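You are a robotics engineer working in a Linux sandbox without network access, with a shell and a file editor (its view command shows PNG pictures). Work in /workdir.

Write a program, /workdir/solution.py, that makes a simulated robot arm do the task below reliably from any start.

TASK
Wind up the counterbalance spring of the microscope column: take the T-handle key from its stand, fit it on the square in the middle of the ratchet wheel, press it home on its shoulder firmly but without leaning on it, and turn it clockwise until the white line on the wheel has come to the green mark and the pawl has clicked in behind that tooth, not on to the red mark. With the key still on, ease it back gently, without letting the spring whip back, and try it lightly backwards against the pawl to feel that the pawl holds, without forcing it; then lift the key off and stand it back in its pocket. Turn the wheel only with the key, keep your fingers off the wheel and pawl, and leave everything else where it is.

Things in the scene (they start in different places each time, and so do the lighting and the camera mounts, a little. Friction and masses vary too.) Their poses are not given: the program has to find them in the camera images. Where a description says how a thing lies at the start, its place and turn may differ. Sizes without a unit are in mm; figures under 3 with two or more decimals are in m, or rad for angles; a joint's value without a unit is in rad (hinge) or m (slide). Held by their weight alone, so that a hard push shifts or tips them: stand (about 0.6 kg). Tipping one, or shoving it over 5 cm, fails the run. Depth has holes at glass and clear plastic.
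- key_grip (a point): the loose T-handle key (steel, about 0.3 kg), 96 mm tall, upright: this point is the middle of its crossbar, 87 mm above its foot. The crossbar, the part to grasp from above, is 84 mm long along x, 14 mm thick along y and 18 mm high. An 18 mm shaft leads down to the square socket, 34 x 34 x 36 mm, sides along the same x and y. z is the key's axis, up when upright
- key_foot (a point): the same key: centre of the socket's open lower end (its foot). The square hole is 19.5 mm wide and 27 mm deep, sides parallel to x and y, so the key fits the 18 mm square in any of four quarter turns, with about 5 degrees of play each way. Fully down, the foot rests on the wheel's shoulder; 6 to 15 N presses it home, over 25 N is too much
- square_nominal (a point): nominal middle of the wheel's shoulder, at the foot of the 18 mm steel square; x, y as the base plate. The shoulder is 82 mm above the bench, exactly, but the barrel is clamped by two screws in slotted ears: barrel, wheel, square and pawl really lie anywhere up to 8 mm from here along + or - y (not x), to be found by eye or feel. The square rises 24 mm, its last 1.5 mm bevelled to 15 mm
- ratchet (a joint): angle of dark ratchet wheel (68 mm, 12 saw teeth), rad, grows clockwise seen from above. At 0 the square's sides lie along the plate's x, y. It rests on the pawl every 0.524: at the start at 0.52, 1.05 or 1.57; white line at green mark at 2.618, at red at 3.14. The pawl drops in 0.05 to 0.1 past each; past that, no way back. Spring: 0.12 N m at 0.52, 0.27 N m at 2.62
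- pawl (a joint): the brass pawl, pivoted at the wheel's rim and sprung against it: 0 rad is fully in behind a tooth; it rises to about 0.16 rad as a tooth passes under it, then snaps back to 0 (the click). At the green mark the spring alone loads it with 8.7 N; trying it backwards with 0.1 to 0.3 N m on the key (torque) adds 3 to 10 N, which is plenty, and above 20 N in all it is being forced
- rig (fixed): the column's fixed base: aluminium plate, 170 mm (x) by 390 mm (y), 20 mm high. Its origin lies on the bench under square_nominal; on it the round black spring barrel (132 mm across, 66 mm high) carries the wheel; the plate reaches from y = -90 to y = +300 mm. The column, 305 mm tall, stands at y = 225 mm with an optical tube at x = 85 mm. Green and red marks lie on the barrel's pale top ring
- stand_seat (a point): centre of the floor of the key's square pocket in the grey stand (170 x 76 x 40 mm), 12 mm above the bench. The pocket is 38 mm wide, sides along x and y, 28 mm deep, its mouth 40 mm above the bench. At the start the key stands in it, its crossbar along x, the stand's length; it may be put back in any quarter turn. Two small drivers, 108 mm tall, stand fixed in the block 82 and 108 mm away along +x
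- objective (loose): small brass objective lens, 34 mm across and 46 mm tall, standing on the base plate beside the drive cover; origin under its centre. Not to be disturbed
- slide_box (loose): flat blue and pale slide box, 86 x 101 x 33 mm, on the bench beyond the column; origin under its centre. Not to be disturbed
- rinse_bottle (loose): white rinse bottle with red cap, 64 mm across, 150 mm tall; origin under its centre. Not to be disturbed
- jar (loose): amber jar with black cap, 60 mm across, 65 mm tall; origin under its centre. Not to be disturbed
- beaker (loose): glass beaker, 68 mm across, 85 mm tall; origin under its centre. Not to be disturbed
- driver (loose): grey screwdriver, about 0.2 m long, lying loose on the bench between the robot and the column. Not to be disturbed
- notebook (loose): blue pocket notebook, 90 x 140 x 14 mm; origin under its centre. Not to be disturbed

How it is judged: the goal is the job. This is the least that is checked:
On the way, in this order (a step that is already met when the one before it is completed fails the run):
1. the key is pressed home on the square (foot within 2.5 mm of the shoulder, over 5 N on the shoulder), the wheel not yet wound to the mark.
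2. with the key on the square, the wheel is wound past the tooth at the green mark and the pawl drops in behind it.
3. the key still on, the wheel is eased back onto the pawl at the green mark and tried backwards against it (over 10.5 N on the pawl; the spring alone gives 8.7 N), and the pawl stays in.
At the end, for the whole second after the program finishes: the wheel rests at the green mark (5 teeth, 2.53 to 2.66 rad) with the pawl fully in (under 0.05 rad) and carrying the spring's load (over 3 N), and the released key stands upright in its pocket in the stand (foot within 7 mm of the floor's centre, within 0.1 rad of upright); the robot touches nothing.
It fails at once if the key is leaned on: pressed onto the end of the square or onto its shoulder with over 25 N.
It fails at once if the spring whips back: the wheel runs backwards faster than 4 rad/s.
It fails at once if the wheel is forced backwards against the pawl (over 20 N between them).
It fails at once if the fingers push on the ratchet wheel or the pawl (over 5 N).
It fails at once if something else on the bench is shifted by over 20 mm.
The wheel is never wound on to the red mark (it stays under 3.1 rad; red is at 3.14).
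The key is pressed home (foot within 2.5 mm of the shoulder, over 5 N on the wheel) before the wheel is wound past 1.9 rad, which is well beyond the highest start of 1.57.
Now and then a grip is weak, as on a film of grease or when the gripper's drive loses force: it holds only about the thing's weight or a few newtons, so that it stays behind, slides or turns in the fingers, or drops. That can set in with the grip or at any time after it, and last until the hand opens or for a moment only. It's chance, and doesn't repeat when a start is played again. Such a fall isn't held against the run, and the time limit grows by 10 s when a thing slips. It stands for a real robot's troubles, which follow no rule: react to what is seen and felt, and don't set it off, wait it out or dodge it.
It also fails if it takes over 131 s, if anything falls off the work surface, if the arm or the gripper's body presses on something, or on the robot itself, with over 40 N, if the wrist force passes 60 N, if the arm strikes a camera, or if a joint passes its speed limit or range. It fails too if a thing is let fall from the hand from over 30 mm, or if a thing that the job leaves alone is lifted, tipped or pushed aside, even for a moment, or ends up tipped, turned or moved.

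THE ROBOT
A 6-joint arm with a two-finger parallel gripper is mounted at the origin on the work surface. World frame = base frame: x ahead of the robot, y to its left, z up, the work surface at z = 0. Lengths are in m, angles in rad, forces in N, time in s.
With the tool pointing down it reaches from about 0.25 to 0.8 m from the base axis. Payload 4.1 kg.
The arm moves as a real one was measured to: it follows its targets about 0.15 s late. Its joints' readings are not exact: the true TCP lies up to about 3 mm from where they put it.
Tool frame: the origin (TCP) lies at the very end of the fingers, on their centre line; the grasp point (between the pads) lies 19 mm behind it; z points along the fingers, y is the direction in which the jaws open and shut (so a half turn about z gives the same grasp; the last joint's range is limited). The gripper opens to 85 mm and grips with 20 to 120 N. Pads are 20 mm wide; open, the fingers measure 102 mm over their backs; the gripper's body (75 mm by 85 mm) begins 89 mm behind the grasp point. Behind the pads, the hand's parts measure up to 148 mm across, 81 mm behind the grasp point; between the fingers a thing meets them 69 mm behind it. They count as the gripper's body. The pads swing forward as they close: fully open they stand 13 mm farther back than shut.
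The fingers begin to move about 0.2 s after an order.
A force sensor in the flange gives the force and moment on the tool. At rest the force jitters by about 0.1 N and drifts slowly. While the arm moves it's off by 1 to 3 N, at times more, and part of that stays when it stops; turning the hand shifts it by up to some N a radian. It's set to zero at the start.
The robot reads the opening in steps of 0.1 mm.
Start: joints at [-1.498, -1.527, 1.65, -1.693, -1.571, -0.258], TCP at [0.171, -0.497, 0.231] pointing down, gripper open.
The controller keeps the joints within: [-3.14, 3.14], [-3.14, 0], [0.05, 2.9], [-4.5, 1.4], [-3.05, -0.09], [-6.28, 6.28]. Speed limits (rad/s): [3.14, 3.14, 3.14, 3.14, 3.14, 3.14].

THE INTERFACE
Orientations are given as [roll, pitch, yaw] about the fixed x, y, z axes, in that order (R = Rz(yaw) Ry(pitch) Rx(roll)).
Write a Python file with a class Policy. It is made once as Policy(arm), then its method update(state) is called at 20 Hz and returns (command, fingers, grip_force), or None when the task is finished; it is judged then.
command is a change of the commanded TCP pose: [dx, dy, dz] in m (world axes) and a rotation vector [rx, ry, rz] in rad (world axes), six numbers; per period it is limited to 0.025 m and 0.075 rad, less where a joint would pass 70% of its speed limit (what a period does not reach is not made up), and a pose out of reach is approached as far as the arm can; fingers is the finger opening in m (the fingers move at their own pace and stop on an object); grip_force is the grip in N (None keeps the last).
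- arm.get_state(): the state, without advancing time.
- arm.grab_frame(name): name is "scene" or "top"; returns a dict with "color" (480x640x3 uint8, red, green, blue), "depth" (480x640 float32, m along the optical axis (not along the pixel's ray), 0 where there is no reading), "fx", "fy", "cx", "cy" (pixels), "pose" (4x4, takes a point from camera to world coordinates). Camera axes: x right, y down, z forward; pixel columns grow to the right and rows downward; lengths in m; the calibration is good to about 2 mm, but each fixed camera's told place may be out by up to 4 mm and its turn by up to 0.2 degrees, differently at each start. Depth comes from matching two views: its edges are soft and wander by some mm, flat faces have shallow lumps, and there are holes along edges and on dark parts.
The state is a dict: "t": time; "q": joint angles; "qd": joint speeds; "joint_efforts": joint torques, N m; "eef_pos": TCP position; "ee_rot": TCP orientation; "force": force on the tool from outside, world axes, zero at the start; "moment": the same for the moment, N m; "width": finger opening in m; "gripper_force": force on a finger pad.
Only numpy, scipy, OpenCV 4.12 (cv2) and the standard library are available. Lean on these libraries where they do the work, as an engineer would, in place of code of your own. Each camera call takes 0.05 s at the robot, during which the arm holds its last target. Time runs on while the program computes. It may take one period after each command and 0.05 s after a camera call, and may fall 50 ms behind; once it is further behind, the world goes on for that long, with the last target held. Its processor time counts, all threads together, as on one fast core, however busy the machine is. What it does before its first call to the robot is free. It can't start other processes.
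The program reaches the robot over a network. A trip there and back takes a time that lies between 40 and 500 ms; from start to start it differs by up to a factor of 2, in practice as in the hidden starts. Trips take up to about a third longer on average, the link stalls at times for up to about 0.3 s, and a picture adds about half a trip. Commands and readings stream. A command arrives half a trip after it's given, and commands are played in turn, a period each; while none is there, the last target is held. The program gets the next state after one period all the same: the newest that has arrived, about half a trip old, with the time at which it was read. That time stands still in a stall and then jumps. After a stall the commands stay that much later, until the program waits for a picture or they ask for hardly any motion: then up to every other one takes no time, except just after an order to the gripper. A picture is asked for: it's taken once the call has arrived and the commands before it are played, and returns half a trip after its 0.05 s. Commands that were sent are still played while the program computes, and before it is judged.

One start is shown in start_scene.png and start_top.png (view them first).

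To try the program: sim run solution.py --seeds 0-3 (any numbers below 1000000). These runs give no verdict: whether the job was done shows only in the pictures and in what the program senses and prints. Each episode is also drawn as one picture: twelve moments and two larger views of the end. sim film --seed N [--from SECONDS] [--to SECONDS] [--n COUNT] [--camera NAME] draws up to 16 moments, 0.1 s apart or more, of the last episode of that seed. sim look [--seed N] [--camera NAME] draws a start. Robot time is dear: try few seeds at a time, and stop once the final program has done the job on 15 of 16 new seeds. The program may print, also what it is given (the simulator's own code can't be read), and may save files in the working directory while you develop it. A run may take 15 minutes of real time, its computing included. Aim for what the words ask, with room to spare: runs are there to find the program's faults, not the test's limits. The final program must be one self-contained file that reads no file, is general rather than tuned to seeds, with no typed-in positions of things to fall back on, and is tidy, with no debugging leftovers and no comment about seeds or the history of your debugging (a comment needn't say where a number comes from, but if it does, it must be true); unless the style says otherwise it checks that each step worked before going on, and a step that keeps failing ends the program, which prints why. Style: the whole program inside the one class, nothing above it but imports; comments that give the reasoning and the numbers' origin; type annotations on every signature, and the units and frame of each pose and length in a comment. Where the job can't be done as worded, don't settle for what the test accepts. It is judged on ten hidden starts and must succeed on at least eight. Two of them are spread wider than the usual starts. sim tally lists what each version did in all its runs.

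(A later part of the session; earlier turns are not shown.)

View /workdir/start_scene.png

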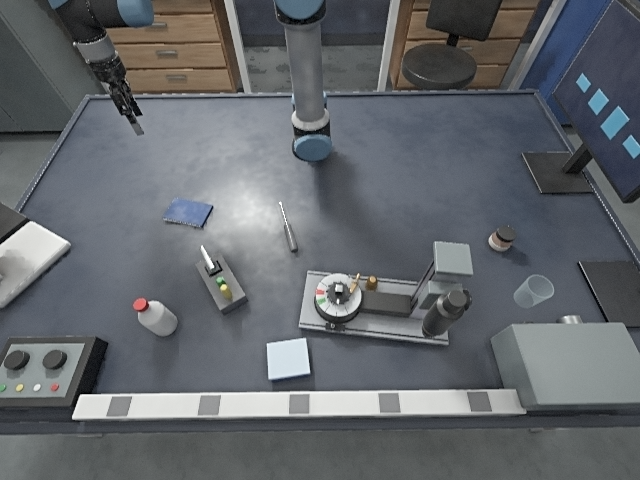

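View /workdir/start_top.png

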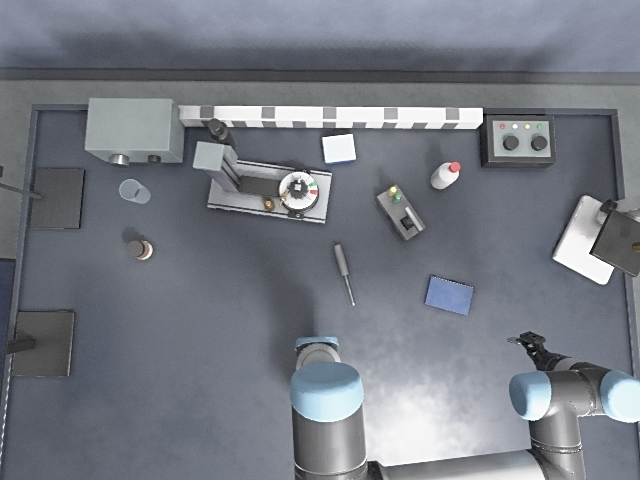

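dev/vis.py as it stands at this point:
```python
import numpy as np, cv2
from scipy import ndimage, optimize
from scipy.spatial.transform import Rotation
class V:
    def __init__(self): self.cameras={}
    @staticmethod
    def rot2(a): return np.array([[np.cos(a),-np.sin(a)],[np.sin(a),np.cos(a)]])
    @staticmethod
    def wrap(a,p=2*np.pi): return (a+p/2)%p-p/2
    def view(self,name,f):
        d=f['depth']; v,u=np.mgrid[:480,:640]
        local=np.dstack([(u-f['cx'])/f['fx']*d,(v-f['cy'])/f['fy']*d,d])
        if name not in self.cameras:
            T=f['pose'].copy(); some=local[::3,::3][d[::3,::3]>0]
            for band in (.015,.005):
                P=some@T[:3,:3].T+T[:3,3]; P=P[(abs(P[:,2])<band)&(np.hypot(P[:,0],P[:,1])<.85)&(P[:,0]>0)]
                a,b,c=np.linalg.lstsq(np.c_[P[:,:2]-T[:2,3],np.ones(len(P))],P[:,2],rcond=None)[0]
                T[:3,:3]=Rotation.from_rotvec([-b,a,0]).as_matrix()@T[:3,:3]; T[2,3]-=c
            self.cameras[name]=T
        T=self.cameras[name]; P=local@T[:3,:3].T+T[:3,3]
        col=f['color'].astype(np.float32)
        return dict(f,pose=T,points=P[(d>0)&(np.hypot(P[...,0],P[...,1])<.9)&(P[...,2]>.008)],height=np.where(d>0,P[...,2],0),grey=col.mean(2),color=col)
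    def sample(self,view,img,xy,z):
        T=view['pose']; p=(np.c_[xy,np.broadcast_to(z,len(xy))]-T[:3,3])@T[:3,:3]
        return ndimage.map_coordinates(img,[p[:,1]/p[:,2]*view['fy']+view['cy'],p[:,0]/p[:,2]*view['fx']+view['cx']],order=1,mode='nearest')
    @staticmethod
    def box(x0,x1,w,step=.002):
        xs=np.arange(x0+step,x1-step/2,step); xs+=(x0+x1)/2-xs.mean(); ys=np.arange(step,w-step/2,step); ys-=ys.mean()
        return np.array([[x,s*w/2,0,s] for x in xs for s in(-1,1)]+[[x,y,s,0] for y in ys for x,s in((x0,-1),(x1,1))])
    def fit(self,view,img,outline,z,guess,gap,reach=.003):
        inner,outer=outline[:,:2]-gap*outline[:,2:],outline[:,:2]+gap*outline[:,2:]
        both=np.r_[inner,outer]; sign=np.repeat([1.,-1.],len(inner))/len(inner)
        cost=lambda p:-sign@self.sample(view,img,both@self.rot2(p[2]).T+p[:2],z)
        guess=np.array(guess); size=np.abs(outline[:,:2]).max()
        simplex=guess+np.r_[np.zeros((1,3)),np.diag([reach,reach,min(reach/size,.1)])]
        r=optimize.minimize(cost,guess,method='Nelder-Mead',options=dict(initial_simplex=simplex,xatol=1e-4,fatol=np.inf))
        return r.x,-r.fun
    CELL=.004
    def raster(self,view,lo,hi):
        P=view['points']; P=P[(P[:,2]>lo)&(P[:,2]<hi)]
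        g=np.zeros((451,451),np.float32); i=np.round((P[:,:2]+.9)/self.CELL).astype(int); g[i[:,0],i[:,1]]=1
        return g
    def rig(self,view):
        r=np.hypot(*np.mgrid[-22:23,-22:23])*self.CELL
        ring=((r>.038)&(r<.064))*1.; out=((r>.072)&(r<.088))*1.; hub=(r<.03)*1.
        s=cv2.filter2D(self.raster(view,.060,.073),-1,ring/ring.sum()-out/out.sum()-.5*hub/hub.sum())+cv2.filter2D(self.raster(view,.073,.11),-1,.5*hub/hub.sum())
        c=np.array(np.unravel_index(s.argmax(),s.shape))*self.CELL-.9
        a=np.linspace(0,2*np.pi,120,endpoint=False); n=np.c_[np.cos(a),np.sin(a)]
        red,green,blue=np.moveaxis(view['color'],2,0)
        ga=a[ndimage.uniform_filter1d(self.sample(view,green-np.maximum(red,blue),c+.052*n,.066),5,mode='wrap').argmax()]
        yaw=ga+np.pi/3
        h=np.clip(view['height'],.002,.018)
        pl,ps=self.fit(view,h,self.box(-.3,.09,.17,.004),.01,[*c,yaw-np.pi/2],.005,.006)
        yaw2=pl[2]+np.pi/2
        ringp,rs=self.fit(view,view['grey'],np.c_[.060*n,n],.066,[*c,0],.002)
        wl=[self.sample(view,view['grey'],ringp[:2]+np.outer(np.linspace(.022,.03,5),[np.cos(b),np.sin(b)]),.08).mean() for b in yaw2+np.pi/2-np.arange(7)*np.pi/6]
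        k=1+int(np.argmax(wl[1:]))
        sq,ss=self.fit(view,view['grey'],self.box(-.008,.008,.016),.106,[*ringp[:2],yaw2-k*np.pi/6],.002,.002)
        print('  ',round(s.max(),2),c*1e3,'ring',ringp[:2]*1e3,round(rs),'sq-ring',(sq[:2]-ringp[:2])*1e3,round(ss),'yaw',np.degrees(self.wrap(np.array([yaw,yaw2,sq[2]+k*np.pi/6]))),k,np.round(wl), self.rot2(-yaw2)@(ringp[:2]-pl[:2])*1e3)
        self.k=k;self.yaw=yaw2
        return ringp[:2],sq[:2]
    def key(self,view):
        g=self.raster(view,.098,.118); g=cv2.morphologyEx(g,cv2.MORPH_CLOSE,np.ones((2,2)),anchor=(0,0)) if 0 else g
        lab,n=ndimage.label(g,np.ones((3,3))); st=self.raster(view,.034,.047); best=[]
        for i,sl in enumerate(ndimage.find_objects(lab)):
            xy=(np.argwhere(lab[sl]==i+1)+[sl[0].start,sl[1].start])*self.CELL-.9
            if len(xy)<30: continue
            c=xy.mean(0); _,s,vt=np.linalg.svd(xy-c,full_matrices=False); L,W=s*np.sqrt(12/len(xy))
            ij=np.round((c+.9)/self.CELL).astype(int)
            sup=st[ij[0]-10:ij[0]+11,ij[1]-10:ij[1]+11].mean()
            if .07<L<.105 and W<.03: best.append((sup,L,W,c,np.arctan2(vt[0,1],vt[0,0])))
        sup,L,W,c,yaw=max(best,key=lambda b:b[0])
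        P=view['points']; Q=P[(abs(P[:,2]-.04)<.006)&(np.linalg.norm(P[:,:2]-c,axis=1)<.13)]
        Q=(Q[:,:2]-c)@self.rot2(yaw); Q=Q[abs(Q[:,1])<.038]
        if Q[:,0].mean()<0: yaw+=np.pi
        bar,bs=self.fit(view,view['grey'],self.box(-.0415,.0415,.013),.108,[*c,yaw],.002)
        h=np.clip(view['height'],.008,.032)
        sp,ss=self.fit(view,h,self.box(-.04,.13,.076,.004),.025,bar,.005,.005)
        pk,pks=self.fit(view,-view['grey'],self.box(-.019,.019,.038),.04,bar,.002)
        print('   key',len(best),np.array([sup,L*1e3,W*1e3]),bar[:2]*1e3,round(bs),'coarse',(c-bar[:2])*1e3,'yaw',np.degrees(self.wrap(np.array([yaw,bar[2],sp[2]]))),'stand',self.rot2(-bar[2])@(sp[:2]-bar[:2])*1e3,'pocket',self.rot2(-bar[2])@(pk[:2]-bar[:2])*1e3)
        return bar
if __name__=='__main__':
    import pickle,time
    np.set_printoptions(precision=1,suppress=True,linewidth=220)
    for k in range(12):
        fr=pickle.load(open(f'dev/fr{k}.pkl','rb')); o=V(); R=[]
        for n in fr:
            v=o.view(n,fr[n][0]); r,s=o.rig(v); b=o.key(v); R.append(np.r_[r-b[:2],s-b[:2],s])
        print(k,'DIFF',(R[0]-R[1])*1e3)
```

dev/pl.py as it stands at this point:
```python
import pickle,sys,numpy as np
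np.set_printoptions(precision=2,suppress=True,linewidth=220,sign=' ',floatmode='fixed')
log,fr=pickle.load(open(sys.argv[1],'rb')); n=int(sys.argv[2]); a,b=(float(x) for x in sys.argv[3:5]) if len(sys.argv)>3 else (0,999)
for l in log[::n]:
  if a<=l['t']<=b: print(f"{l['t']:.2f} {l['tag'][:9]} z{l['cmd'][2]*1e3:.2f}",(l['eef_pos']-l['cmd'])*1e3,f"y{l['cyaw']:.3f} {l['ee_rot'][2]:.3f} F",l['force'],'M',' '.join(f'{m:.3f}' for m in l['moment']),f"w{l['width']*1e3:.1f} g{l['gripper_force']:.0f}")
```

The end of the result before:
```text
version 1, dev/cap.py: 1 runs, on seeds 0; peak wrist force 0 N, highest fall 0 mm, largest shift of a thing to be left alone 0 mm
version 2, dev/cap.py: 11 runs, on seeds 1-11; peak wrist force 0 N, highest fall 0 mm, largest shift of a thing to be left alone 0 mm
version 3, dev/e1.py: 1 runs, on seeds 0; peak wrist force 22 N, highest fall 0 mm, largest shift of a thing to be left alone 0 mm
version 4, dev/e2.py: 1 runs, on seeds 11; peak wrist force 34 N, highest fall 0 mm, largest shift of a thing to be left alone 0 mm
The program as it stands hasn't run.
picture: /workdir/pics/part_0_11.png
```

```bash
cd /workdir; cat > solution.py <<'E'
from typing import Any, Callable, Generator, NamedTuple, Optional

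import cv2
import numpy as np
from scipy import ndimage, optimize
from scipy.spatial.transform import Rotation


class Policy:
    """Winds the counterbalance spring with the T-handle key and puts the key away.

    The cameras place things to a few mm; the socket has under 1 mm of play, so the square is then
    found by touch. The job is a generator that yields one command per period.
    Units are m, rad, N and N m. Poses are in the world frame unless a comment says otherwise.
    A yaw is the direction of a thing's x axis, anticlockwise seen from above.
    """

    Command = tuple[np.ndarray, float, float]
    Steps = Generator[Command, None, Any]

    class Failure(Exception):
        """The job cannot go on."""

    class Slip(Exception):
        """The key is not held as it should be: let go, find it and grasp it afresh."""

    class View(NamedTuple):
        pose: np.ndarray    # 4x4, camera to world, levelled on the bench
        focal: np.ndarray   # (fx, fy), pixels
        centre: np.ndarray  # (cx, cy), pixels
        color: np.ndarray   # red, green, blue
        grey: np.ndarray
        height: np.ndarray  # world z of each pixel, m; 0 without a reading
        points: np.ndarray  # Nx3, world, m: what stands on the bench within reach

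    PERIOD = 0.05

    # Heights above the bench (world z, m) and sizes (m), from the task's description.
    RING_Z = 0.066
    SHOULDER_Z = 0.082
    SQUARE_TOP_Z = 0.106
    POCKET_FLOOR_Z = 0.012
    POCKET_MOUTH_Z = 0.040
    KEY_HEIGHT = 0.096
    SIDE_TOUCH = 0.026  # axis to axis, socket's side against the square's: (34 + 18) / 2 mm
    # TCP above the key's foot: the fingertips stay 3 mm above the shaft, which is thicker than
    # the crossbar and would spoil the flat grip. The pads then cover 15 mm of the crossbar.
    HOLD = 0.081
    MAX_SLIDE = 0.014   # a key that slides farther than this down the pads has fallen out

    TOOTH = np.pi / 6
    GREEN = 5           # teeth from the wheel's zero
    PLAY = 0.087        # of the socket on the square, each way, rad
    OVERWIND = 0.24     # rad past green: the pawl drops in by 0.1, the limit is at 0.48

    GRIP = 80.0
    OPEN = 0.040        # finger opening, m: 13 mm clear on each side of the crossbar
    EMPTY = 0.004       # an opening under this, m, means that nothing is between the pads

    # Measured by pushing the held key sideways against the square.
    LEVER = 0.34        # force sensor to the key's foot, m
    SIDE_STIFFNESS = 3300.0  # N/m at the foot

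    CELL = 0.004        # of the plan-view grids, m
    REACH = 0.9         # half their side, m, about the robot's base

    def __init__(self, arm: Any) -> None:
        self.arm = arm
        self.state = arm.get_state()
        self.pos = np.array(self.state["eef_pos"], float)  # commanded TCP, world, m
        self.yaw = float(self.state["ee_rot"][2])          # commanded, not wrapped
        self.opening = self.OPEN
        self.held_width: Optional[float] = None            # m, while the key should be in the hand
        self.camera_poses: dict[str, np.ndarray] = {}
        self.script = self._run()

    def update(self, state: dict) -> Optional[Command]:
        self.state = state
        return next(self.script, None)

    # ------------------------------------------------------------------ the job

    def _run(self) -> Steps:
        try:
            yield from self._job()
            print("Done: the wheel rests at the green mark and the key is back in its pocket.")
        except self.Failure as why:
            print(f"Stopped: {why}")

    def _job(self) -> Steps:
        views = self._look()
        self._survey(views)
        key = self.key0
        yield from self._grasp(key[:2], key[2], self.POCKET_FLOOR_Z)
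        self.pick = self.pos[:2].copy()
        self.pick_yaw = self.yaw
        yield from self._fit_key()
        yield from self._press_home()
        yield from self._wind()
        yield from self._try_pawl()
        yield from self._put_away()

    def _grasp(self, xy: np.ndarray, yaw: float, foot_z: float) -> Steps:
        """Grasps the crossbar of the upright key whose foot is at (xy, foot_z), world, m."""
        yaw = self.yaw + self._wrap(yaw - self.yaw, np.pi)
        self.opening = self.OPEN
        yield from self._move([*xy, max(foot_z + self.HOLD + 0.05, 0.19)], yaw, speed=0.35)
        yield from self._move([*xy, foot_z + self.HOLD], speed=0.15)
        yield from self._settle()
        yield from self._close()

    def _close(self) -> Steps:
        self.opening = 0.0
        yield from self._await_fingers()
        self.held_width = self.state["width"]

    def _fit_key(self) -> Steps:
        """Carries the key to the square, finds that by touch and lowers the key most of the way."""
        square_yaw = self.rig_yaw - self.tooth * self.TOOTH
        yaw = self.yaw + self._wrap(square_yaw - self.yaw, np.pi / 2)
        # Touch the two sides that face away from the pawl, which sits at the plate's (-x, +y).
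        away = self._unit(self.rig_yaw - np.pi / 3)
        sides = [side * np.sign(side @ away) for side in (self._unit(yaw), self._unit(yaw + np.pi / 2))]
        centre = self.square.copy()
        above = self.SQUARE_TOP_Z + self.HOLD + self.MAX_SLIDE + 0.002
        yield from self._carry(centre + 0.014 * sides[0], above, yaw)

        # 14 mm off centre the socket's wall is over the square, so the key lands on top of it.
        top = yield from self._descend(self.SQUARE_TOP_Z + self.HOLD - 0.008, 15.0)
        if top is None:
            raise self.Failure("the key did not meet the square where the cameras saw it")
        print("top", top)
        yield from self._move([*self.pos[:2], top + 0.003])

        start = self.SIDE_TOUCH + 0.011  # clear of the square whatever the cameras' error
        yield from self._move([*(centre + start * sides[0]), top + 0.003], speed=0.1)
        yield from self._move([*self.pos[:2], top - 0.007], speed=0.05)
        centre += yield from self._touch_side(centre, sides[0])
        for corner in (0.030 * sides[0], 0.030 * sides[0] + start * sides[1], start * sides[1]):
            yield from self._move([*(centre + corner), self.pos[2]], speed=0.1)
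        centre += yield from self._touch_side(centre, sides[1])
        print("felt-seen", (centre - self.square) * 1e3)
        yield from self._move([*(centre + 0.029 * sides[1]), self.pos[2]])
        yield from self._move([*self.pos[:2], top + 0.003], speed=0.05)
        yield from self._move([*centre, top + 0.003], speed=0.1)
        yield from self._move([*centre, top + 0.001])

        if (yield from self._descend(top - 0.003, 15.0)) is not None:
            raise self.Failure("no fit")
        self.home_z = top - (self.SQUARE_TOP_Z - self.SHOULDER_Z)
        yield from self._move([*centre, self.home_z + 0.003], speed=0.02)

    def _touch_side(self, centre: np.ndarray, side: np.ndarray) -> Steps:
        """Feels for the square's face with outward normal `side`; returns centre's error (m)."""
        rest = yield from self._rest()
        while self._side_force(rest) @ side < 0.7:
            here = self.state["eef_pos"][:2]
            if (here - centre) @ side < self.SIDE_TOUCH - 0.012:
                raise self.Failure("the side of the square was not felt")
            lead = (here - self.pos[:2]) @ side
            yield self._step(self.pos - np.r_[side, 0] * np.clip(0.002 - lead, 0, 0.0002), self.yaw)
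        bend = self._side_force(rest) @ side / self.SIDE_STIFFNESS
        return side * ((self.state["eef_pos"][:2] - centre) @ side + bend - self.SIDE_TOUCH)

    def _press_home(self) -> Steps:
        self.free = yield from self._rest()
        seat = yield from self._descend(self.home_z - 0.004, 11.0, self.free)
        print("seat", seat, self.home_z)
        if seat is None:
            raise self.Slip("the key slid up in the fingers")
        for _ in range(4):
            force = (yield from self._rest())[2] - self.free[2]
            print("press", force)
            if 8.0 < force < 13.0:
                break
            yield from self._move(self.pos - [0, 0, (10.5 - force) / self._stiffness()])
        else:
            raise self.Slip("the key could not be pressed home")
        yield from self._move(self.pos + [0, 0, force / self._stiffness() + 0.0005])
        self.free = yield from self._rest()
        self.axis = np.r_[self.pos[:2], 0, 0]
        to_axis = np.block([[np.eye(2), -self._turn(self.yaw)], [np.zeros((2, 2)), np.eye(2)]])
        self.axis_cov = to_axis @ np.diag([0.0005, 0.0005, 0.003, 0.0005]) ** 2 @ to_axis.T

    def _turn_key(self, yaw: float) -> Command:
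        """One step about the square's axis, to the given yaw."""
        model = np.c_[np.eye(2), self._turn(self.state["ee_rot"][2])]
        unstrained = self.state["eef_pos"][:2] + self._side_force(self.free) / self.SIDE_STIFFNESS
        self.axis_cov[:2, :2] += np.eye(2) * 0.0001 ** 2
        gain = self.axis_cov @ model.T @ np.linalg.inv(model @ self.axis_cov @ model.T + np.eye(2) * 0.002 ** 2)
        self.axis += gain @ (unstrained - model @ self.axis)
        self.axis_cov -= gain @ model @ self.axis_cov
        return self._step([*(self.axis[:2] + self._turn(yaw) @ self.axis[2:]), self.pos[2]], yaw)

    def _wind(self) -> Steps:
        self.green_yaw = self.yaw - (self.GREEN - self.tooth) * self.TOOTH
        start, end = self.yaw, self.green_yaw - self.PLAY - self.OVERWIND
        for share in self._ramp(1.5 * (start - end) / 0.6):
            yield self._turn_key(start + share * (end - start))
        for _ in range(12):
            yield self._turn_key(self.yaw)
        print("axis", (self.axis - np.r_[self.square, 0, 0]) * 1e3, self.green_yaw)

    def _try_pawl(self) -> Steps:
        while self.yaw < self.green_yaw:
            yield self._turn_key(self.yaw + 0.008)
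        rest = yield from self._rest()
        while self.state["moment"][2] - rest[5] > -0.15 and self.yaw < self.green_yaw + 0.25:
            yield self._step(self.pos, self.yaw + 0.0015)
        print("try", (yield from self._rest())[5] - rest[5])
        yield from self._move(self.pos, self.green_yaw)

    def _put_away(self) -> Steps:
        yield from self._move(self.pos + [0, 0, 0.028], speed=0.04)
        yaw = self.pick_yaw
        across = self._unit(yaw + np.pi / 2)
        xy = self.pick + across * ((self.axis[:2] - self.square) @ across)
        yield from self._carry(xy, self.POCKET_MOUTH_Z + self.HOLD + self.MAX_SLIDE, yaw)
        z = yield from self._descend(self.POCKET_FLOOR_Z + self.HOLD - 0.006, 20.0)
        print("pocket", z)
        if z is None or z > self.POCKET_FLOOR_Z + self.HOLD + 0.02:
            raise self.Failure("no pocket")
        yield from self._move([*self.pos[:2], z])
        yield from self._release()
        yield from self._move(self.pos + [0, 0, 0.1])

    def _release(self) -> Steps:
        self.held_width = None
        self.opening = self.OPEN
        yield from self._await_fingers()

    def _carry(self, xy: np.ndarray, z: float, yaw: float) -> Steps:
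        high = 0.108 + self.HOLD + self.MAX_SLIDE + 0.012
        yield from self._move([*self.pos[:2], max(high, self.pos[2])], speed=0.15)
        yield from self._move([*xy, self.pos[2]], yaw, speed=0.25)
        yield from self._move([*xy, z], speed=0.12)

    # ------------------------------------------------------------------ motion and touch

    def _step(self, pos: np.ndarray, yaw: float) -> Command:
        """The command that takes the commanded TCP to pos (world, m) and yaw."""
        if self.held_width is not None and self.state["width"] < self.EMPTY:
            raise self.Slip("the key has left the fingers")
        change = np.r_[pos - self.pos, 0.0, 0.0, yaw - self.yaw]
        self.pos, self.yaw = np.array(pos, float), yaw
        return change, self.opening, self.GRIP

    def _ramp(self, seconds: float) -> np.ndarray:
        """Shares of a smooth move, one per period; its top speed is 1.5 times its mean."""
        share = np.linspace(0, 1, max(int(seconds / self.PERIOD), 3) + 1)[1:]
        return share * share * (3 - 2 * share)

    def _move(self, pos: np.ndarray, yaw: Optional[float] = None, speed: float = 0.1) -> Steps:
        """Straight move of the TCP to pos (world, m), at up to `speed` (m/s) and 1.2 rad/s."""
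        start, start_yaw = self.pos, self.yaw
        shift, turn = pos - start, 0.0 if yaw is None else yaw - start_yaw
        for share in self._ramp(1.5 * max(np.linalg.norm(shift) / speed, abs(turn) / 1.2)):
            yield self._step(start + share * shift, start_yaw + share * turn)

    def _settle(self) -> Steps:
        """Waits until the readings show the arm at rest after all that was commanded."""
        yield from ()
        since = self.state["t"]
        trail = []
        for _ in range(60):
            yield self._step(self.pos, self.yaw)
            now = self.state["t"]
            trail.append((now, self.state["eef_pos"]))
            before = [pos for t, pos in trail if t <= now - 0.12]
            if (now - since > 0.65 and before and np.linalg.norm(self.state["eef_pos"] - before[-1]) < 0.00008
                    and np.linalg.norm(self.state["eef_pos"] - self.pos) < 0.003):
                return
        raise self.Failure("the arm does not come to rest at its target")

    def _rest(self) -> Steps:
        """Settles, then returns the mean of force, moment and TCP position (world)."""
        yield from self._settle()
        readings = []
        for _ in range(4):
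            readings.append(np.r_[self.state["force"], self.state["moment"], self.state["eef_pos"]])
            yield self._step(self.pos, self.yaw)
        return np.mean(readings, axis=0)

    def _await_fingers(self) -> Steps:
        start = self.state["width"]
        trail = []
        for _ in range(50):
            yield self._step(self.pos, self.yaw)
            now, width = self.state["t"], self.state["width"]
            trail.append((now, width))
            before = [w for t, w in trail if t <= now - 0.15]
            if abs(width - start) > 0.003 and before and abs(width - before[-1]) < 0.0002:
                return

    def _stiffness(self) -> float:
        """Vertical stiffness at the key, N/m: measured as 17 N/mm at 0.45 m reach, 9 at 0.63 m."""
        return 3600.0 / (self.pos[:2] @ self.pos[:2])

    def _side_force(self, rest: np.ndarray) -> np.ndarray:
        """Horizontal force on the key's foot, from the moment, which drifts far less than the force."""
        moment = self.state["moment"] - rest[3:6]
        return np.array([-moment[1], moment[0]]) / self.LEVER

    def _descend(self, lowest: float, limit: float, rest: Optional[np.ndarray] = None) -> Steps:
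        """Lowers the key until it touches; returns that TCP height, or None at `lowest` (world z, m)."""
        if rest is None:
            rest = yield from self._rest()
        sag = self.pos[2] - rest[8]
        lead = limit / self._stiffness()
        while self.state["force"][2] - rest[2] < 3.0:
            here = self.state["eef_pos"][2] + sag
            if here < lowest:
                return None
            yield self._step([*self.pos[:2], np.clip(here - lead, self.pos[2] - lead / 8, self.pos[2])], self.yaw)
        return self.state["eef_pos"][2] + sag

    # ------------------------------------------------------------------ vision

    def _look(self) -> list[View]:
        return [self._view(name, self.arm.grab_frame(name)) for name in ("top", "scene")]

    def _view(self, name: str, frame: dict) -> View:
        depth = frame["depth"]
        focal, centre = np.array([frame["fx"], frame["fy"]]), np.array([frame["cx"], frame["cy"]])
        rows, columns = np.indices(depth.shape)
        local = np.dstack([(np.dstack([columns, rows]) - centre) / focal * depth[..., None], depth])
        if name not in self.camera_poses:
            self.camera_poses[name] = self._level(frame["pose"], local[::3, ::3][depth[::3, ::3] > 0])
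        pose = self.camera_poses[name]
        world = local @ pose[:3, :3].T + pose[:3, 3]
        height = np.where(depth > 0, world[..., 2], 0.0)
        standing = (height > 0.008) & (np.hypot(world[..., 0], world[..., 1]) < self.REACH)
        color = frame["color"].astype(np.float32)
        return self.View(pose, focal, centre, color, color.mean(axis=2), height, world[standing])

    def _level(self, pose: np.ndarray, local: np.ndarray) -> np.ndarray:
        """Corrects a camera's tilt and height so that the bench it sees lies at z = 0."""
        pose = np.array(pose)
        for band in (0.015, 0.005):
            points = local @ pose[:3, :3].T + pose[:3, 3]
            bench = points[(np.abs(points[:, 2]) < band) & (points[:, 0] > 0)
                           & (np.hypot(points[:, 0], points[:, 1]) < 0.85)]
            plane = np.c_[bench[:, :2] - pose[:2, 3], np.ones(len(bench))]
            slope_x, slope_y, offset = np.linalg.lstsq(plane, bench[:, 2], rcond=None)[0]
            pose[:3, :3] = Rotation.from_rotvec([-slope_y, slope_x, 0]).as_matrix() @ pose[:3, :3]
            pose[2, 3] -= offset
        return pose

    def _survey(self, views: list[View]) -> None:
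        rigs = [self._find_rig(view) for view in views]
        self.square = np.mean([rig[:2] for rig in rigs], axis=0)
        self.rig_yaw = rigs[0][2] + self._wrap(rigs[1][2] - rigs[0][2]) / 2
        self.tooth = int(np.argmax(sum(self._line_brightness(v, r) for v, r in zip(views, rigs))))
        bars = [self._find_bar(view, 0.108) for view in views]
        self.key0 = np.mean(bars, axis=0)
        self.key0[2] = bars[0][2] + self._wrap(bars[1][2] - bars[0][2], np.pi) / 2
        print("survey", self.square, self.rig_yaw, self.tooth, self.key0)

    def _find_rig(self, view: View) -> np.ndarray:
        """The square's axis (x, y, world, m) and the base plate's yaw."""
        # The barrel's top is a ring at its own height, with the wheel above it and nothing around.
        radius = np.hypot(*np.mgrid[-22:23, -22:23]) * self.CELL
        hub, ring, outside = (band / band.sum() for band in (
            radius < 0.030, (radius > 0.038) & (radius < 0.064), (radius > 0.072) & (radius < 0.088)))
        score = (cv2.filter2D(self._plan(view, 0.060, 0.073), -1, ring - outside - hub / 2)
                 + cv2.filter2D(self._plan(view, 0.073, 0.110), -1, hub / 2))
        xy = np.array(np.unravel_index(score.argmax(), score.shape)) * self.CELL - self.REACH
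        angles = np.linspace(0, 2 * np.pi, 120, endpoint=False)
        circle = self._unit(angles).T
        xy = self._fit(view, view.grey, np.c_[0.060 * circle, circle], self.RING_Z, [*xy, 0.0])[0][:2]
        red, green, blue = np.moveaxis(view.color, 2, 0)
        greenness = self._sample(view, green - np.maximum(red, blue), xy + 0.050 * circle, self.RING_Z)
        yaw = angles[ndimage.uniform_filter1d(greenness, 5, mode="wrap").argmax()] + np.pi / 3
        plate = self._fit(view, np.clip(view.height, 0.002, 0.018), self._rectangle(0.170, 0.390), 0.010,
                          [*(xy + 0.105 * self._unit(yaw + np.pi / 2)), yaw], gap=0.005)[0]
        return np.array([*xy, plate[2]])

    def _line_brightness(self, view: View, rig: np.ndarray) -> np.ndarray:
        """Brightness of the wheel where its white line would be at 0 to 6 teeth."""
        radii = np.linspace(0.021, 0.028, 5)
        return np.array([
            self._sample(view, view.grey, rig[:2] + np.outer(radii, self._unit(angle)), 0.080).mean()
            for angle in rig[2] + np.pi / 2 - self.TOOTH * np.arange(7)])

    def _find_bar(self, view: View, top: float) -> np.ndarray:
        labels, _ = ndimage.label(self._plan(view, top - 0.010, top + 0.010), np.ones((3, 3)))
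        stand = self._plan(view, 0.034, 0.047)
        found = []
        for cells in ndimage.value_indices(labels, ignore_value=0).values():
            xy = np.transpose(cells) * self.CELL - self.REACH
            if len(xy) < 30:
                continue
            _, spread, axes = np.linalg.svd(xy - xy.mean(axis=0), full_matrices=False)
            length, width = spread * np.sqrt(12 / len(xy))
            if 0.065 < length < 0.105 and width < 0.03:
                i, j = np.mean(cells, axis=1).astype(int)
                found.append((stand[i - 10:i + 11, j - 10:j + 11].mean(), *xy.mean(axis=0), np.arctan2(axes[0, 1], axes[0, 0])))
        return self._fit(view, view.grey, self._rectangle(0.083, 0.013), top, max(found)[1:])[0]

    def _plan(self, view: View, low: float, high: float) -> np.ndarray:
        """Plan-view grid (x by y) of where something is seen between two heights (world z, m)."""
        points = view.points[(view.points[:, 2] > low) & (view.points[:, 2] < high)]
        grid = np.zeros((round(2 * self.REACH / self.CELL) + 1,) * 2, np.float32)
        grid[tuple(np.round((points[:, :2] + self.REACH) / self.CELL).astype(int).T)] = 1
        return grid

    def _sample(self, view: View, image: np.ndarray, xy: np.ndarray, z: float) -> np.ndarray:
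        """The image's values at the world points (xy, z), m."""
        local = (np.c_[xy, np.full(len(xy), z)] - view.pose[:3, 3]) @ view.pose[:3, :3]
        pixels = local[:, :2] / local[:, 2:] * view.focal + view.centre
        return ndimage.map_coordinates(image, pixels.T[::-1], order=1, mode="nearest")

    def _fit(self, view: View, image: np.ndarray, outline: np.ndarray, z: float, guess: np.ndarray,
             gap: float = 0.002) -> tuple[np.ndarray, float]:
        """Places an outline (rows of point and outward normal, own frame, m) at height z so that the
        image is highest `gap` inside it against `gap` outside. Returns (x, y, yaw) and that contrast."""
        probes = np.r_[outline[:, :2] - gap * outline[:, 2:], outline[:, :2] + gap * outline[:, 2:]]
        weights = np.repeat([-1.0, 1.0], len(outline)) / len(outline)
        simplex = guess + np.r_[np.zeros((1, 3)), 1.5 * gap * np.diag([1, 1, 1 / np.abs(probes).max()])]
        best = optimize.minimize(
            lambda pose: weights @ self._sample(view, image, probes @ self._turn(pose[2]).T + pose[:2], z),
            guess, method="Nelder-Mead", options={"initial_simplex": simplex, "xatol": 1e-4, "fatol": np.inf})
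        return best.x, -best.fun

    @staticmethod
    def _rectangle(length: float, width: float) -> np.ndarray:
        """Outline of a rectangle (m) about its centre, with a point about every 2 mm."""
        along, across = (np.linspace(-1, 1, round(size / 0.002) + 1)[1:-1] * size / 2 for size in (length, width))
        return np.array([[x, sign * width / 2, 0, sign] for x in along for sign in (-1, 1)]
                        + [[sign * length / 2, y, sign, 0] for y in across for sign in (-1, 1)])

    @staticmethod
    def _unit(angle: float) -> np.ndarray:
        return np.array([np.cos(angle), np.sin(angle)])

    @staticmethod
    def _turn(angle: float) -> np.ndarray:
        return np.array([[np.cos(angle), -np.sin(angle)], [np.sin(angle), np.cos(angle)]])

    @staticmethod
    def _wrap(angle: float, period: float = 2 * np.pi) -> float:
        return (angle + period / 2) % period - period / 2
E
cat > dev/harness.py <<'E'

import pickle, os, traceback
Base = Policy
class Policy(Base):
    def __init__(s, arm):
        s.log=[]; s.fr=[]; s.dumped=False
        s.name='/workdir/dev/logs/l%03d.pkl'%len(os.listdir('/workdir/dev/logs')); open(s.name,'a').close(); print(s.name)
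        Base.__init__(s, arm)
    def _view(s,name,frame):
        s.fr.append((dict(s.state),name,frame)); return Base._view(s,name,frame)
    def update(s, st):
        g=s.script; names=[]
        while g is not None and hasattr(g,'gi_code'): names.append(g.gi_code.co_name); g=g.gi_yieldfrom
        s.log.append(dict(st,cmd=s.pos.copy(),cyaw=s.yaw,tag='/'.join(n[1:] for n in names[2:])))
        try: r=Base.update(s,st)
        except Exception: traceback.print_exc(); print(traceback.format_exc()); r=None
        if r is None or (len(s.log)%40==0): pickle.dump((s.log,[]) if r is not None and 0 else (s.log,s.fr if r is None else []),open(s.name,'wb')) if (r is None or len(s.log)%200==0) else None
        return r
E
mkdir -p dev/logs; cat > dev/go.sh <<'E'
cd /workdir; cat solution.py $2 dev/harness.py > dev/run.py; sim run dev/run.py --seeds $1
E
sed -i "s/{l\['tag'\]\[:9\]}/{l['tag']}/" dev/pl.py
sh dev/go.sh 1-1; python3 dev/pl.py dev/logs/l000.pkl 3 | grep -E "wind|try|press"
```

```text
seed 1: ran (71.27 s, 0.08 s of it while the program computed)
  peaks (forces smoothed over 0.04 s; joint_speed as a share of its limit): {'wrist_N': 17.14, 'joint_speed': 0.57}
  printed:
    /workdir/dev/logs/l000.pkl
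    survey [0.66038963 0.11231962] 6.556151417879324 2 [ 0.59159955 -0.30513849  0.37876473]
    top 0.18761873708123675
    felt-seen [ 0.20668814 -0.78710097]
    seat 0.16372440303342384 0.16361873708123675
    press 10.813069954234257
    axis [ 2.99717207  0.626855    2.21644538 -0.5584181 ] -3.9158240940866538
    try -0.2826877880327414
    pocket 0.09372097258234834
    Done: the wheel rests at the green mark and the key is back in its pocket.
seed 1 drawn, picture: /workdir/pics/film_15_1.png
1 run
32.38 press_home/rest/settle z166.62 [-0.16  0.02  5.99] y-2.345 -2.345 F [-4.47  0.26 -2.23] M -0.019 0.023 -0.043 w8.0 g82
32.58 press_home/rest/settle z166.62 [-0.18 -0.00  2.33] y-2.345 -2.345 F [-4.95 -0.32 -2.21] M -0.018 0.023 -0.031 w8.0 g82
32.74 press_home/rest/settle z166.62 [-0.18  0.00  0.48] y-2.345 -2.345 F [-4.70 -0.67 -2.02] M -0.014 0.026 -0.023 w8.0 g82
32.89 press_home/rest/settle z166.62 [-0.18  0.02 -0.20] y-2.345 -2.345 F [-4.63 -0.24 -1.95] M -0.024 0.021 -0.040 w8.0 g82
33.04 press_home/rest/settle z166.62 [-0.18  0.00 -0.32] y-2.345 -2.345 F [-4.71 -0.57 -2.32] M -0.014 0.035 -0.033 w8.0 g82
33.20 press_home/rest z166.62 [-0.17  0.02 -0.32] y-2.345 -2.345 F [-4.71 -0.60 -1.95] M -0.017 0.030 -0.035 w8.0 g82
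33.35 press_home/descend z166.45 [-0.17  0.02 -0.15] y-2.345 -2.345 F [-4.83 -0.39 -2.26] M -0.023 0.027 -0.030 w8.0 g82
33.44 press_home/descend z165.93 [-0.17  0.01  0.36] y-2.345 -2.345 F [-4.66 -0.24 -2.29] M -0.021 0.021 -0.024 w8.0 g82
33.62 press_home/descend z165.42 [-0.17  0.01  0.87] y-2.345 -2.345 F [-4.81 -0.40 -1.98] M -0.016 0.023 -0.023 w8.0 g82
33.76 press_home/descend z165.24 [-0.17  0.00  1.02] y-2.345 -2.345 F [-4.82 -0.32 -2.24] M -0.016 0.027 -0.038 w8.0 g82
33.92 press_home/descend z164.96 [-0.16 -0.00  0.88] y-2.345 -2.345 F [-4.83 -0.18 -2.20] M -0.003 0.027 -0.029 w8.0 g82
34.08 press_home/descend z164.46 [-0.17 -0.00  0.87] y-2.345 -2.345 F [-4.79 -0.42 -2.39] M -0.020 0.019 -0.025 w8.0 g82
34.23 press_home/descend z164.02 [-0.17  0.00  0.97] y-2.345 -2.345 F [-4.74 -0.54 -2.16] M -0.019 0.028 -0.032 w8.0 g82
34.38 press_home/descend z163.83 [-0.16  0.01  0.98] y-2.345 -2.345 F [-4.76 -0.78 -2.03] M -0.020 0.028 -0.034 w8.0 g82
34.52 press_home/descend z163.50 [-0.17  0.00  0.88] y-2.345 -2.345 F [-4.72 -0.52 -2.12] M -0.023 0.031 -0.025 w8.0 g82
34.69 press_home/descend z163.07 [-0.17 -0.00  0.78] y-2.345 -2.345 F [-4.74 -0.39 -1.95] M -0.016 0.032 -0.031 w8.0 g82
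34.85 press_home/descend z162.59 [-0.17 -0.00  0.97] y-2.345 -2.345 F [-4.59 -0.49 -2.09] M -0.023 0.028 -0.032 w8.0 g82
35.00 press_home/descend z162.44 [-0.11 -0.02  1.02] y-2.345 -2.345 F [-4.90 -1.04  0.31] M -0.066 0.179 -0.020 w8.0 g83
35.11 press_home/rest/settle z162.40 [-0.03 -0.05  0.96] y-2.345 -2.345 F [-5.68 -0.89  3.20] M -0.110 0.401 -0.016 w8.0 g83
35.31 press_home/rest/settle z162.40 [ 0.11 -0.08  0.83] y-2.345 -2.345 F [-6.49 -1.21  7.17] M -0.172 0.738 -0.006 w8.0 g83
35.42 press_home/rest/settle z162.40 [ 0.14 -0.09  0.80] y-2.345 -2.345 F [-6.68 -1.37  8.42] M -0.180 0.837 -0.010 w8.0 g83
35.60 press_home/rest/settle z162.40 [ 0.17 -0.12  0.79] y-2.345 -2.345 F [-6.81 -1.36  8.92] M -0.194 0.895 -0.017 w8.0 g83
35.72 press_home/rest/settle z162.40 [ 0.17 -0.10  0.79] y-2.345 -2.345 F [-7.10 -1.21  8.93] M -0.186 0.882 -0.006 w8.0 g83
35.90 press_home/rest z162.40 [ 0.17 -0.10  0.79] y-2.345 -2.345 F [-6.95 -1.20  8.90] M -0.179 0.893 -0.019 w8.0 g83
36.04 press_home/move z163.77 [ 0.16 -0.10 -0.58] y-2.345 -2.345 F [-7.16 -1.24  8.68] M -0.185 0.892 -0.015 w8.0 g83
36.20 press_home/rest/settle z164.25 [ 0.16 -0.11 -1.06] y-2.345 -2.345 F [-7.21 -1.41  8.76] M -0.183 0.890 -0.014 w8.0 g83
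36.34 press_home/rest/settle z164.25 [ 0.16 -0.11 -1.06] y-2.345 -2.345 F [-6.93 -1.27  8.70] M -0.189 0.880 -0.020 w8.0 g83
36.50 press_home/rest/settle z164.25 [-0.11 -0.03 -0.79] y-2.345 -2.345 F [-4.99 -0.42 -1.75] M -0.033 0.165 -0.030 w8.0 g82
36.62 press_home/rest/settle z164.25 [-0.16  0.00 -0.50] y-2.345 -2.345 F [-4.82 -0.50 -2.41] M -0.014 0.020 -0.029 w8.0 g82
36.79 press_home/rest/settle z164.25 [-0.17  0.01 -0.35] y-2.345 -2.345 F [-4.76 -0.75 -2.50] M -0.021 0.027 -0.034 w8.0 g82
36.92 press_home/rest z164.25 [-0.17 -0.00 -0.33] y-2.345 -2.345 F [-4.38 -0.70 -2.44] M -0.021 0.027 -0.029 w8.0 g82
37.08 wind z164.25 [-0.14  0.00 -0.31] y-2.348 -2.345 F [-4.72 -0.65 -2.35] M -0.006 0.025 -0.025 w8.0 g82
37.24 wind z164.25 [-0.13  0.01 -0.33] y-2.361 -2.345 F [-4.46 -0.52 -2.27] M -0.015 0.030 -0.023 w8.0 g82
37.38 wind z164.25 [-0.11  0.02 -0.32] y-2.384 -2.345 F [-4.41 -0.58 -2.51] M -0.014 0.026 -0.022 w8.0 g82
37.53 wind z164.25 [-0.11  0.00 -0.34] y-2.417 -2.346 F [-4.56 -0.60 -2.30] M -0.024 0.027 -0.027 w8.0 g82
37.69 wind z164.25 [-0.10 -0.01 -0.32] y-2.459 -2.354 F [-4.44 -0.55 -2.53] M -0.021 0.019 -0.035 w8.0 g82
37.81 wind z164.25 [-0.12  0.02 -0.34] y-2.509 -2.367 F [-4.53 -0.17 -2.08] M -0.013 0.016 -0.035 w8.0 g82
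38.00 wind z164.25 [-0.11  0.00 -0.33] y-2.566 -2.402 F [-4.68 -0.06 -2.41] M 0.011 0.018 -0.035 w8.0 g82
38.12 wind z164.25 [-0.09  0.04 -0.33] y-2.630 -2.429 F [-4.91  0.27 -2.15] M 0.167 -0.058 0.069 w8.0 g82
38.31 wind z164.25 [-0.09  0.04 -0.31] y-2.700 -2.483 F [-4.74  0.09 -2.39] M 0.297 -0.008 0.170 w8.0 g82
38.44 wind z164.25 [-0.05 -0.04 -0.30] y-2.775 -2.530 F [-5.38  1.79 -2.18] M 0.417 -0.001 0.173 w8.0 g82
38.60 wind z164.25 [-0.01 -0.18 -0.32] y-2.855 -2.594 F [-5.40  1.90 -2.45] M 0.570 0.009 0.176 w8.0 g82
38.73 wind z164.25 [ 0.09 -0.38 -0.31] y-2.938 -2.652 F [-5.57  2.35 -1.98] M 0.700 -0.003 0.195 w8.0 g82
38.89 wind z164.25 [ 0.13 -0.58 -0.31] y-3.025 -2.728 F [-5.93  2.54 -2.98] M 0.800 -0.057 0.198 w8.0 g82
39.02 wind z164.25 [ 0.12 -0.82 -0.30] y-3.113 -2.792 F [-6.31  3.44 -2.43] M 0.820 -0.158 0.215 w8.0 g82
39.20 wind z164.25 [ 0.04 -0.87 -0.32] y-3.203 -2.890 F [-5.82  3.27 -3.00] M 0.752 -0.358 0.234 w8.0 g82
39.33 wind z164.25 [-0.09 -0.97 -0.31] y-3.294 -2.961 F [-5.40  4.07 -3.42] M 0.661 -0.529 0.208 w8.0 g82
39.50 wind z164.25 [-0.23 -0.88 -0.29] y-3.385 -3.062 F [-4.95  3.07 -3.59] M 0.492 -0.707 0.237 w8.0 g82
39.66 wind z164.25 [-0.37 -0.81 -0.30] y-3.475 3.127 F [-4.58  2.81 -3.97] M 0.344 -0.833 0.253 w8.0 g82
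39.80 wind z164.25 [-0.48 -0.75 -0.29] y-3.563 3.041 F [-4.55  3.75 -3.41] M 0.248 -0.899 0.268 w8.0 g82
39.85 wind z164.25 [-0.66 -0.83 -0.29] y-3.649 3.011 F [-5.11  3.03 -3.81] M 0.220 -0.912 0.273 w8.0 g82
40.08 wind z164.25 [-0.68 -0.61 -0.31] y-3.733 2.870 F [-5.16  2.68 -4.16] M 0.153 -0.928 0.310 w8.0 g82
40.24 wind z164.25 [-0.73 -0.58 -0.29] y-3.812 2.784 F [-4.29  4.37 -3.61] M 0.142 -0.932 0.276 w8.0 g82
40.37 wind z164.25 [-0.81 -0.56 -0.30] y-3.888 2.716 F [-4.87  3.72 -3.81] M 0.123 -0.910 0.310 w8.0 g82
40.55 wind z164.25 [-0.79 -0.47 -0.29] y-3.958 2.612 F [-4.96  4.06 -3.97] M 0.079 -0.858 0.320 w8.0 g82
40.70 wind z164.25 [-0.79 -0.42 -0.28] y-4.022 2.530 F [-5.21  4.34 -4.06] M 0.035 -0.805 0.333 w8.0 g82
40.85 wind z164.25 [-0.78 -0.35 -0.31] y-4.079 2.452 F [-5.59  4.82 -3.51] M -0.023 -0.726 0.356 w8.0 g82
40.98 wind z164.25 [-0.75 -0.29 -0.29] y-4.129 2.386 F [-5.25  4.86 -2.90] M -0.059 -0.666 0.357 w8.0 g82
41.16 wind z164.25 [-0.66 -0.21 -0.29] y-4.171 2.306 F [-5.03  5.32 -3.16] M -0.114 -0.588 0.362 w8.0 g82
41.23 wind z164.25 [-0.70 -0.18 -0.30] y-4.204 2.278 F [-5.35  5.01 -3.23] M -0.114 -0.572 0.357 w8.0 g82
41.45 wind z164.25 [-0.52 -0.12 -0.30] y-4.227 2.192 F [-5.93  5.29 -2.12] M -0.151 -0.457 0.390 w8.0 g82
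41.55 wind z164.25 [-0.47 -0.06 -0.30] y-4.240 2.159 F [-5.81  5.67 -2.52] M -0.161 -0.433 0.369 w8.0 g82
41.72 wind z164.25 [-0.37 -0.04 -0.29] y-4.243 2.113 F [-5.96  5.93 -2.92] M -0.159 -0.378 0.390 w8.0 g82
41.87 wind z164.25 [-0.29  0.00 -0.30] y-4.243 2.080 F [-5.67  5.45 -2.79] M -0.168 -0.321 0.390 w8.0 g82
42.05 wind z164.25 [-0.21 -0.01 -0.29] y-4.243 2.054 F [-5.59  6.47 -2.73] M -0.154 -0.269 0.386 w8.0 g82
42.19 wind z164.25 [-0.18  0.01 -0.30] y-4.243 2.044 F [-5.84  5.94 -2.53] M -0.157 -0.228 0.394 w8.0 g82
42.33 try_pawl z164.25 [-0.14 -0.00 -0.30] y-4.235 2.041 F [-5.91  6.30 -2.46] M -0.151 -0.191 0.386 w8.0 g82
42.49 try_pawl z164.25 [-0.07  0.00 -0.30] y-4.211 2.041 F [-6.18  6.25 -2.65] M -0.162 -0.153 0.397 w8.0 g82
42.59 try_pawl z164.25 [-0.02  0.05 -0.31] y-4.187 2.041 F [-6.27  6.32 -2.38] M -0.159 -0.152 0.394 w8.0 g82
42.81 try_pawl z164.25 [ 0.03  0.05 -0.30] y-4.163 2.046 F [-5.89  5.90 -2.78] M -0.152 -0.137 0.347 w8.0 g82
42.95 try_pawl z164.25 [ 0.05  0.06 -0.29] y-4.139 2.064 F [-6.34  6.34 -2.55] M -0.139 -0.112 0.350 w8.0 g82
43.08 try_pawl z164.25 [ 0.05  0.08 -0.32] y-4.115 2.084 F [-6.41  5.88 -2.58] M -0.110 -0.095 0.343 w8.0 g82
43.24 try_pawl z164.25 [ 0.05  0.09 -0.28] y-4.091 2.110 F [-6.75  6.13 -2.58] M -0.083 -0.065 0.346 w8.0 g82
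43.40 try_pawl z164.25 [ 0.03  0.09 -0.29] y-4.067 2.135 F [-6.90  5.91 -2.52] M -0.065 -0.050 0.326 w8.0 g82
43.55 try_pawl z164.25 [ 0.03  0.09 -0.31] y-4.043 2.159 F [-6.81  6.34 -2.70] M -0.041 -0.034 0.330 w8.0 g82
43.71 try_pawl z164.25 [ 0.04  0.08 -0.30] y-4.019 2.184 F [-6.67  5.73 -2.40] M -0.024 -0.017 0.325 w8.0 g82
43.84 try_pawl z164.25 [ 0.05  0.09 -0.30] y-3.995 2.206 F [-6.64  6.45 -2.55] M -0.015 -0.023 0.315 w8.0 g82
44.00 try_pawl z164.25 [ 0.05  0.11 -0.30] y-3.971 2.231 F [-7.16  5.72 -2.14] M 0.006 -0.017 0.323 w8.0 g82
44.16 try_pawl z164.25 [ 0.04  0.09 -0.28] y-3.947 2.256 F [-6.85  5.67 -2.02] M 0.011 0.003 0.312 w8.0 g82
44.30 try_pawl z164.25 [ 0.07  0.12 -0.30] y-3.923 2.279 F [-6.60  6.25 -2.81] M 0.089 -0.141 0.148 w8.0 g82
44.44 try_pawl/rest/settle z164.25 [ 0.09  0.07 -0.27] y-3.915 2.301 F [-5.67  5.76 -2.46] M 0.084 -0.269 0.070 w8.0 g82
44.55 try_pawl/rest/settle z164.25 [ 0.01  0.06 -0.27] y-3.915 2.319 F [-6.02  5.74 -2.69] M 0.059 -0.132 0.052 w8.0 g82
44.73 try_pawl/rest/settle z164.25 [-0.12  0.02 -0.32] y-3.915 2.347 F [-6.78  5.59 -2.95] M 0.021 0.026 0.060 w8.0 g82
44.90 try_pawl/rest/settle z164.25 [-0.16  0.00 -0.32] y-3.915 2.365 F [-6.69  5.29 -2.32] M 0.028 0.027 0.046 w8.0 g82
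45.03 try_pawl/rest/settle z164.25 [-0.17  0.00 -0.33] y-3.915 2.368 F [-6.76  5.29 -2.45] M 0.024 0.037 0.058 w8.0 g82
45.19 try_pawl/rest z164.25 [-0.18  0.02 -0.34] y-3.915 2.368 F [-6.87  5.27 -2.47] M 0.033 0.029 0.056 w8.0 g82
45.33 try_pawl z164.25 [-0.16  0.00 -0.33] y-3.912 2.368 F [-6.82  5.27 -2.44] M 0.027 0.026 0.057 w8.0 g82
45.51 try_pawl z164.25 [-0.17  0.00 -0.32] y-3.907 2.368 F [-6.75  5.42 -2.59] M 0.023 0.027 0.064 w8.0 g82
45.64 try_pawl z164.25 [-0.16  0.00 -0.32] y-3.903 2.368 F [-6.42  5.39 -2.61] M 0.033 0.021 0.058 w8.0 g82
45.81 try_pawl z164.25 [-0.17  0.00 -0.34] y-3.898 2.371 F [-6.82  5.20 -2.31] M 0.032 0.024 0.050 w8.0 g82
45.94 try_pawl z164.25 [-0.17 -0.01 -0.32] y-3.894 2.374 F [-6.79  5.28 -2.08] M 0.036 0.033 0.060 w8.0 g82
46.10 try_pawl z164.25 [-0.16  0.01 -0.33] y-3.889 2.379 F [-6.74  5.65 -2.67] M 0.030 0.028 0.065 w8.0 g82
46.26 try_pawl z164.25 [-0.17  0.01 -0.33] y-3.885 2.384 F [-7.15  5.33 -2.56] M 0.031 0.027 0.060 w8.0 g82
46.38 try_pawl z164.25 [-0.17  0.02 -0.32] y-3.880 2.388 F [-7.19  5.44 -2.58] M 0.036 0.031 0.056 w8.0 g82
46.55 try_pawl z164.25 [-0.18  0.02 -0.33] y-3.876 2.393 F [-6.93  5.15 -2.16] M 0.019 0.030 0.045 w8.0 g82
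46.69 try_pawl z164.25 [-0.17  0.00 -0.32] y-3.871 2.397 F [-6.74  5.45 -2.54] M 0.036 0.033 0.053 w8.0 g82
46.83 try_pawl z164.25 [-0.17  0.01 -0.33] y-3.867 2.401 F [-6.80  5.08 -2.55] M 0.037 0.032 0.057 w8.0 g82
47.01 try_pawl z164.25 [-0.17 -0.01 -0.33] y-3.862 2.406 F [-6.98  5.22 -2.16] M 0.027 0.036 0.059 w8.0 g82
47.14 try_pawl z164.25 [-0.17  0.00 -0.34] y-3.858 2.410 F [-6.91  5.45 -2.56] M 0.035 0.029 0.050 w8.0 g82
47.30 try_pawl z164.25 [-0.17  0.02 -0.33] y-3.853 2.415 F [-7.14  5.03 -2.74] M 0.033 0.022 0.055 w8.0 g82
47.38 try_pawl z164.25 [-0.17  0.02 -0.33] y-3.849 2.418 F [-7.07  5.13 -2.56] M 0.025 0.028 0.069 w8.0 g82
47.61 try_pawl z164.25 [-0.17  0.01 -0.33] y-3.844 2.424 F [-6.87  4.91 -2.60] M 0.029 0.032 0.057 w8.0 g82
47.73 try_pawl z164.25 [-0.17  0.00 -0.33] y-3.840 2.428 F [-6.92  5.10 -2.19] M 0.029 0.026 0.051 w8.0 g82
47.88 try_pawl z164.25 [-0.18  0.01 -0.33] y-3.835 2.432 F [-6.76  5.10 -2.29] M 0.038 0.030 0.044 w8.0 g82
48.04 try_pawl z164.25 [-0.16  0.02 -0.33] y-3.831 2.437 F [-6.38  5.63 -2.22] M 0.041 0.030 0.047 w8.0 g82
48.20 try_pawl z164.25 [-0.17  0.01 -0.34] y-3.826 2.441 F [-6.32  5.11 -2.29] M 0.038 0.023 0.047 w8.0 g82
48.36 try_pawl z164.25 [-0.17  0.01 -0.32] y-3.822 2.446 F [-6.80  5.38 -2.07] M 0.034 0.033 0.048 w8.0 g82
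48.49 try_pawl z164.25 [-0.16  0.02 -0.32] y-3.817 2.450 F [-6.90  5.42 -2.28] M 0.037 0.025 0.038 w8.0 g82
48.62 try_pawl z164.25 [-0.16  0.01 -0.33] y-3.813 2.454 F [-6.93  5.11 -2.56] M 0.041 0.030 0.055 w8.0 g82
48.81 try_pawl z164.25 [-0.17 -0.01 -0.33] y-3.808 2.460 F [-6.87  4.92 -2.28] M 0.014 0.031 0.034 w8.0 g82
48.93 try_pawl z164.25 [-0.16  0.00 -0.33] y-3.804 2.463 F [-6.73  5.15 -2.38] M 0.006 0.017 0.047 w8.0 g82
49.08 try_pawl z164.25 [-0.16 -0.02 -0.32] y-3.799 2.467 F [-6.71  5.00 -2.09] M 0.001 0.013 0.041 w8.0 g82
49.24 try_pawl z164.25 [-0.15 -0.02 -0.31] y-3.795 2.472 F [-6.74  4.96 -2.18] M -0.028 0.010 0.032 w8.0 g82
49.40 try_pawl z164.25 [-0.16 -0.02 -0.32] y-3.790 2.477 F [-6.67  4.76 -2.50] M -0.024 0.016 0.013 w8.0 g82
49.54 try_pawl z164.25 [-0.18 -0.01 -0.33] y-3.786 2.481 F [-6.87  4.50 -2.49] M -0.022 0.026 -0.013 w8.0 g82
49.71 try_pawl z164.25 [-0.17 -0.03 -0.32] y-3.781 2.486 F [-6.95  4.56 -2.27] M -0.023 0.054 -0.034 w8.0 g82
49.84 try_pawl z164.25 [-0.17 -0.02 -0.31] y-3.777 2.490 F [-6.82  4.60 -1.96] M -0.003 0.065 -0.065 w8.0 g82
49.99 try_pawl z164.25 [-0.17 -0.03 -0.33] y-3.772 2.494 F [-7.20  4.70 -2.41] M -0.002 0.069 -0.067 w8.0 g82
50.09 try_pawl z164.25 [-0.18 -0.01 -0.32] y-3.768 2.497 F [-7.00  4.73 -2.08] M 0.010 0.073 -0.099 w8.0 g82
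50.27 try_pawl/rest/settle z164.25 [-0.19 -0.02 -0.33] y-3.768 2.503 F [-7.33  4.74 -2.09] M 0.005 0.096 -0.132 w8.0 g82
50.38 try_pawl/rest/settle z164.25 [-0.18 -0.02 -0.33] y-3.768 2.506 F [-7.52  4.65 -1.94] M 0.011 0.102 -0.166 w8.0 g82
50.60 try_pawl/rest/settle z164.25 [-0.19 -0.02 -0.32] y-3.768 2.512 F [-7.33  4.53 -1.90] M 0.016 0.118 -0.215 w8.0 g82
50.75 try_pawl/rest/settle z164.25 [-0.19 -0.03 -0.32] y-3.768 2.515 F [-7.40  4.50 -1.66] M 0.019 0.116 -0.229 w8.0 g82
50.88 try_pawl/rest z164.25 [-0.18 -0.03 -0.32] y-3.768 2.515 F [-7.43  4.50 -1.76] M 0.013 0.122 -0.233 w8.0 g82
51.05 try_pawl/move z164.25 [-0.18 -0.03 -0.32] y-3.877 2.515 F [-7.31  4.60 -1.59] M 0.017 0.118 -0.240 w8.0 g82
```

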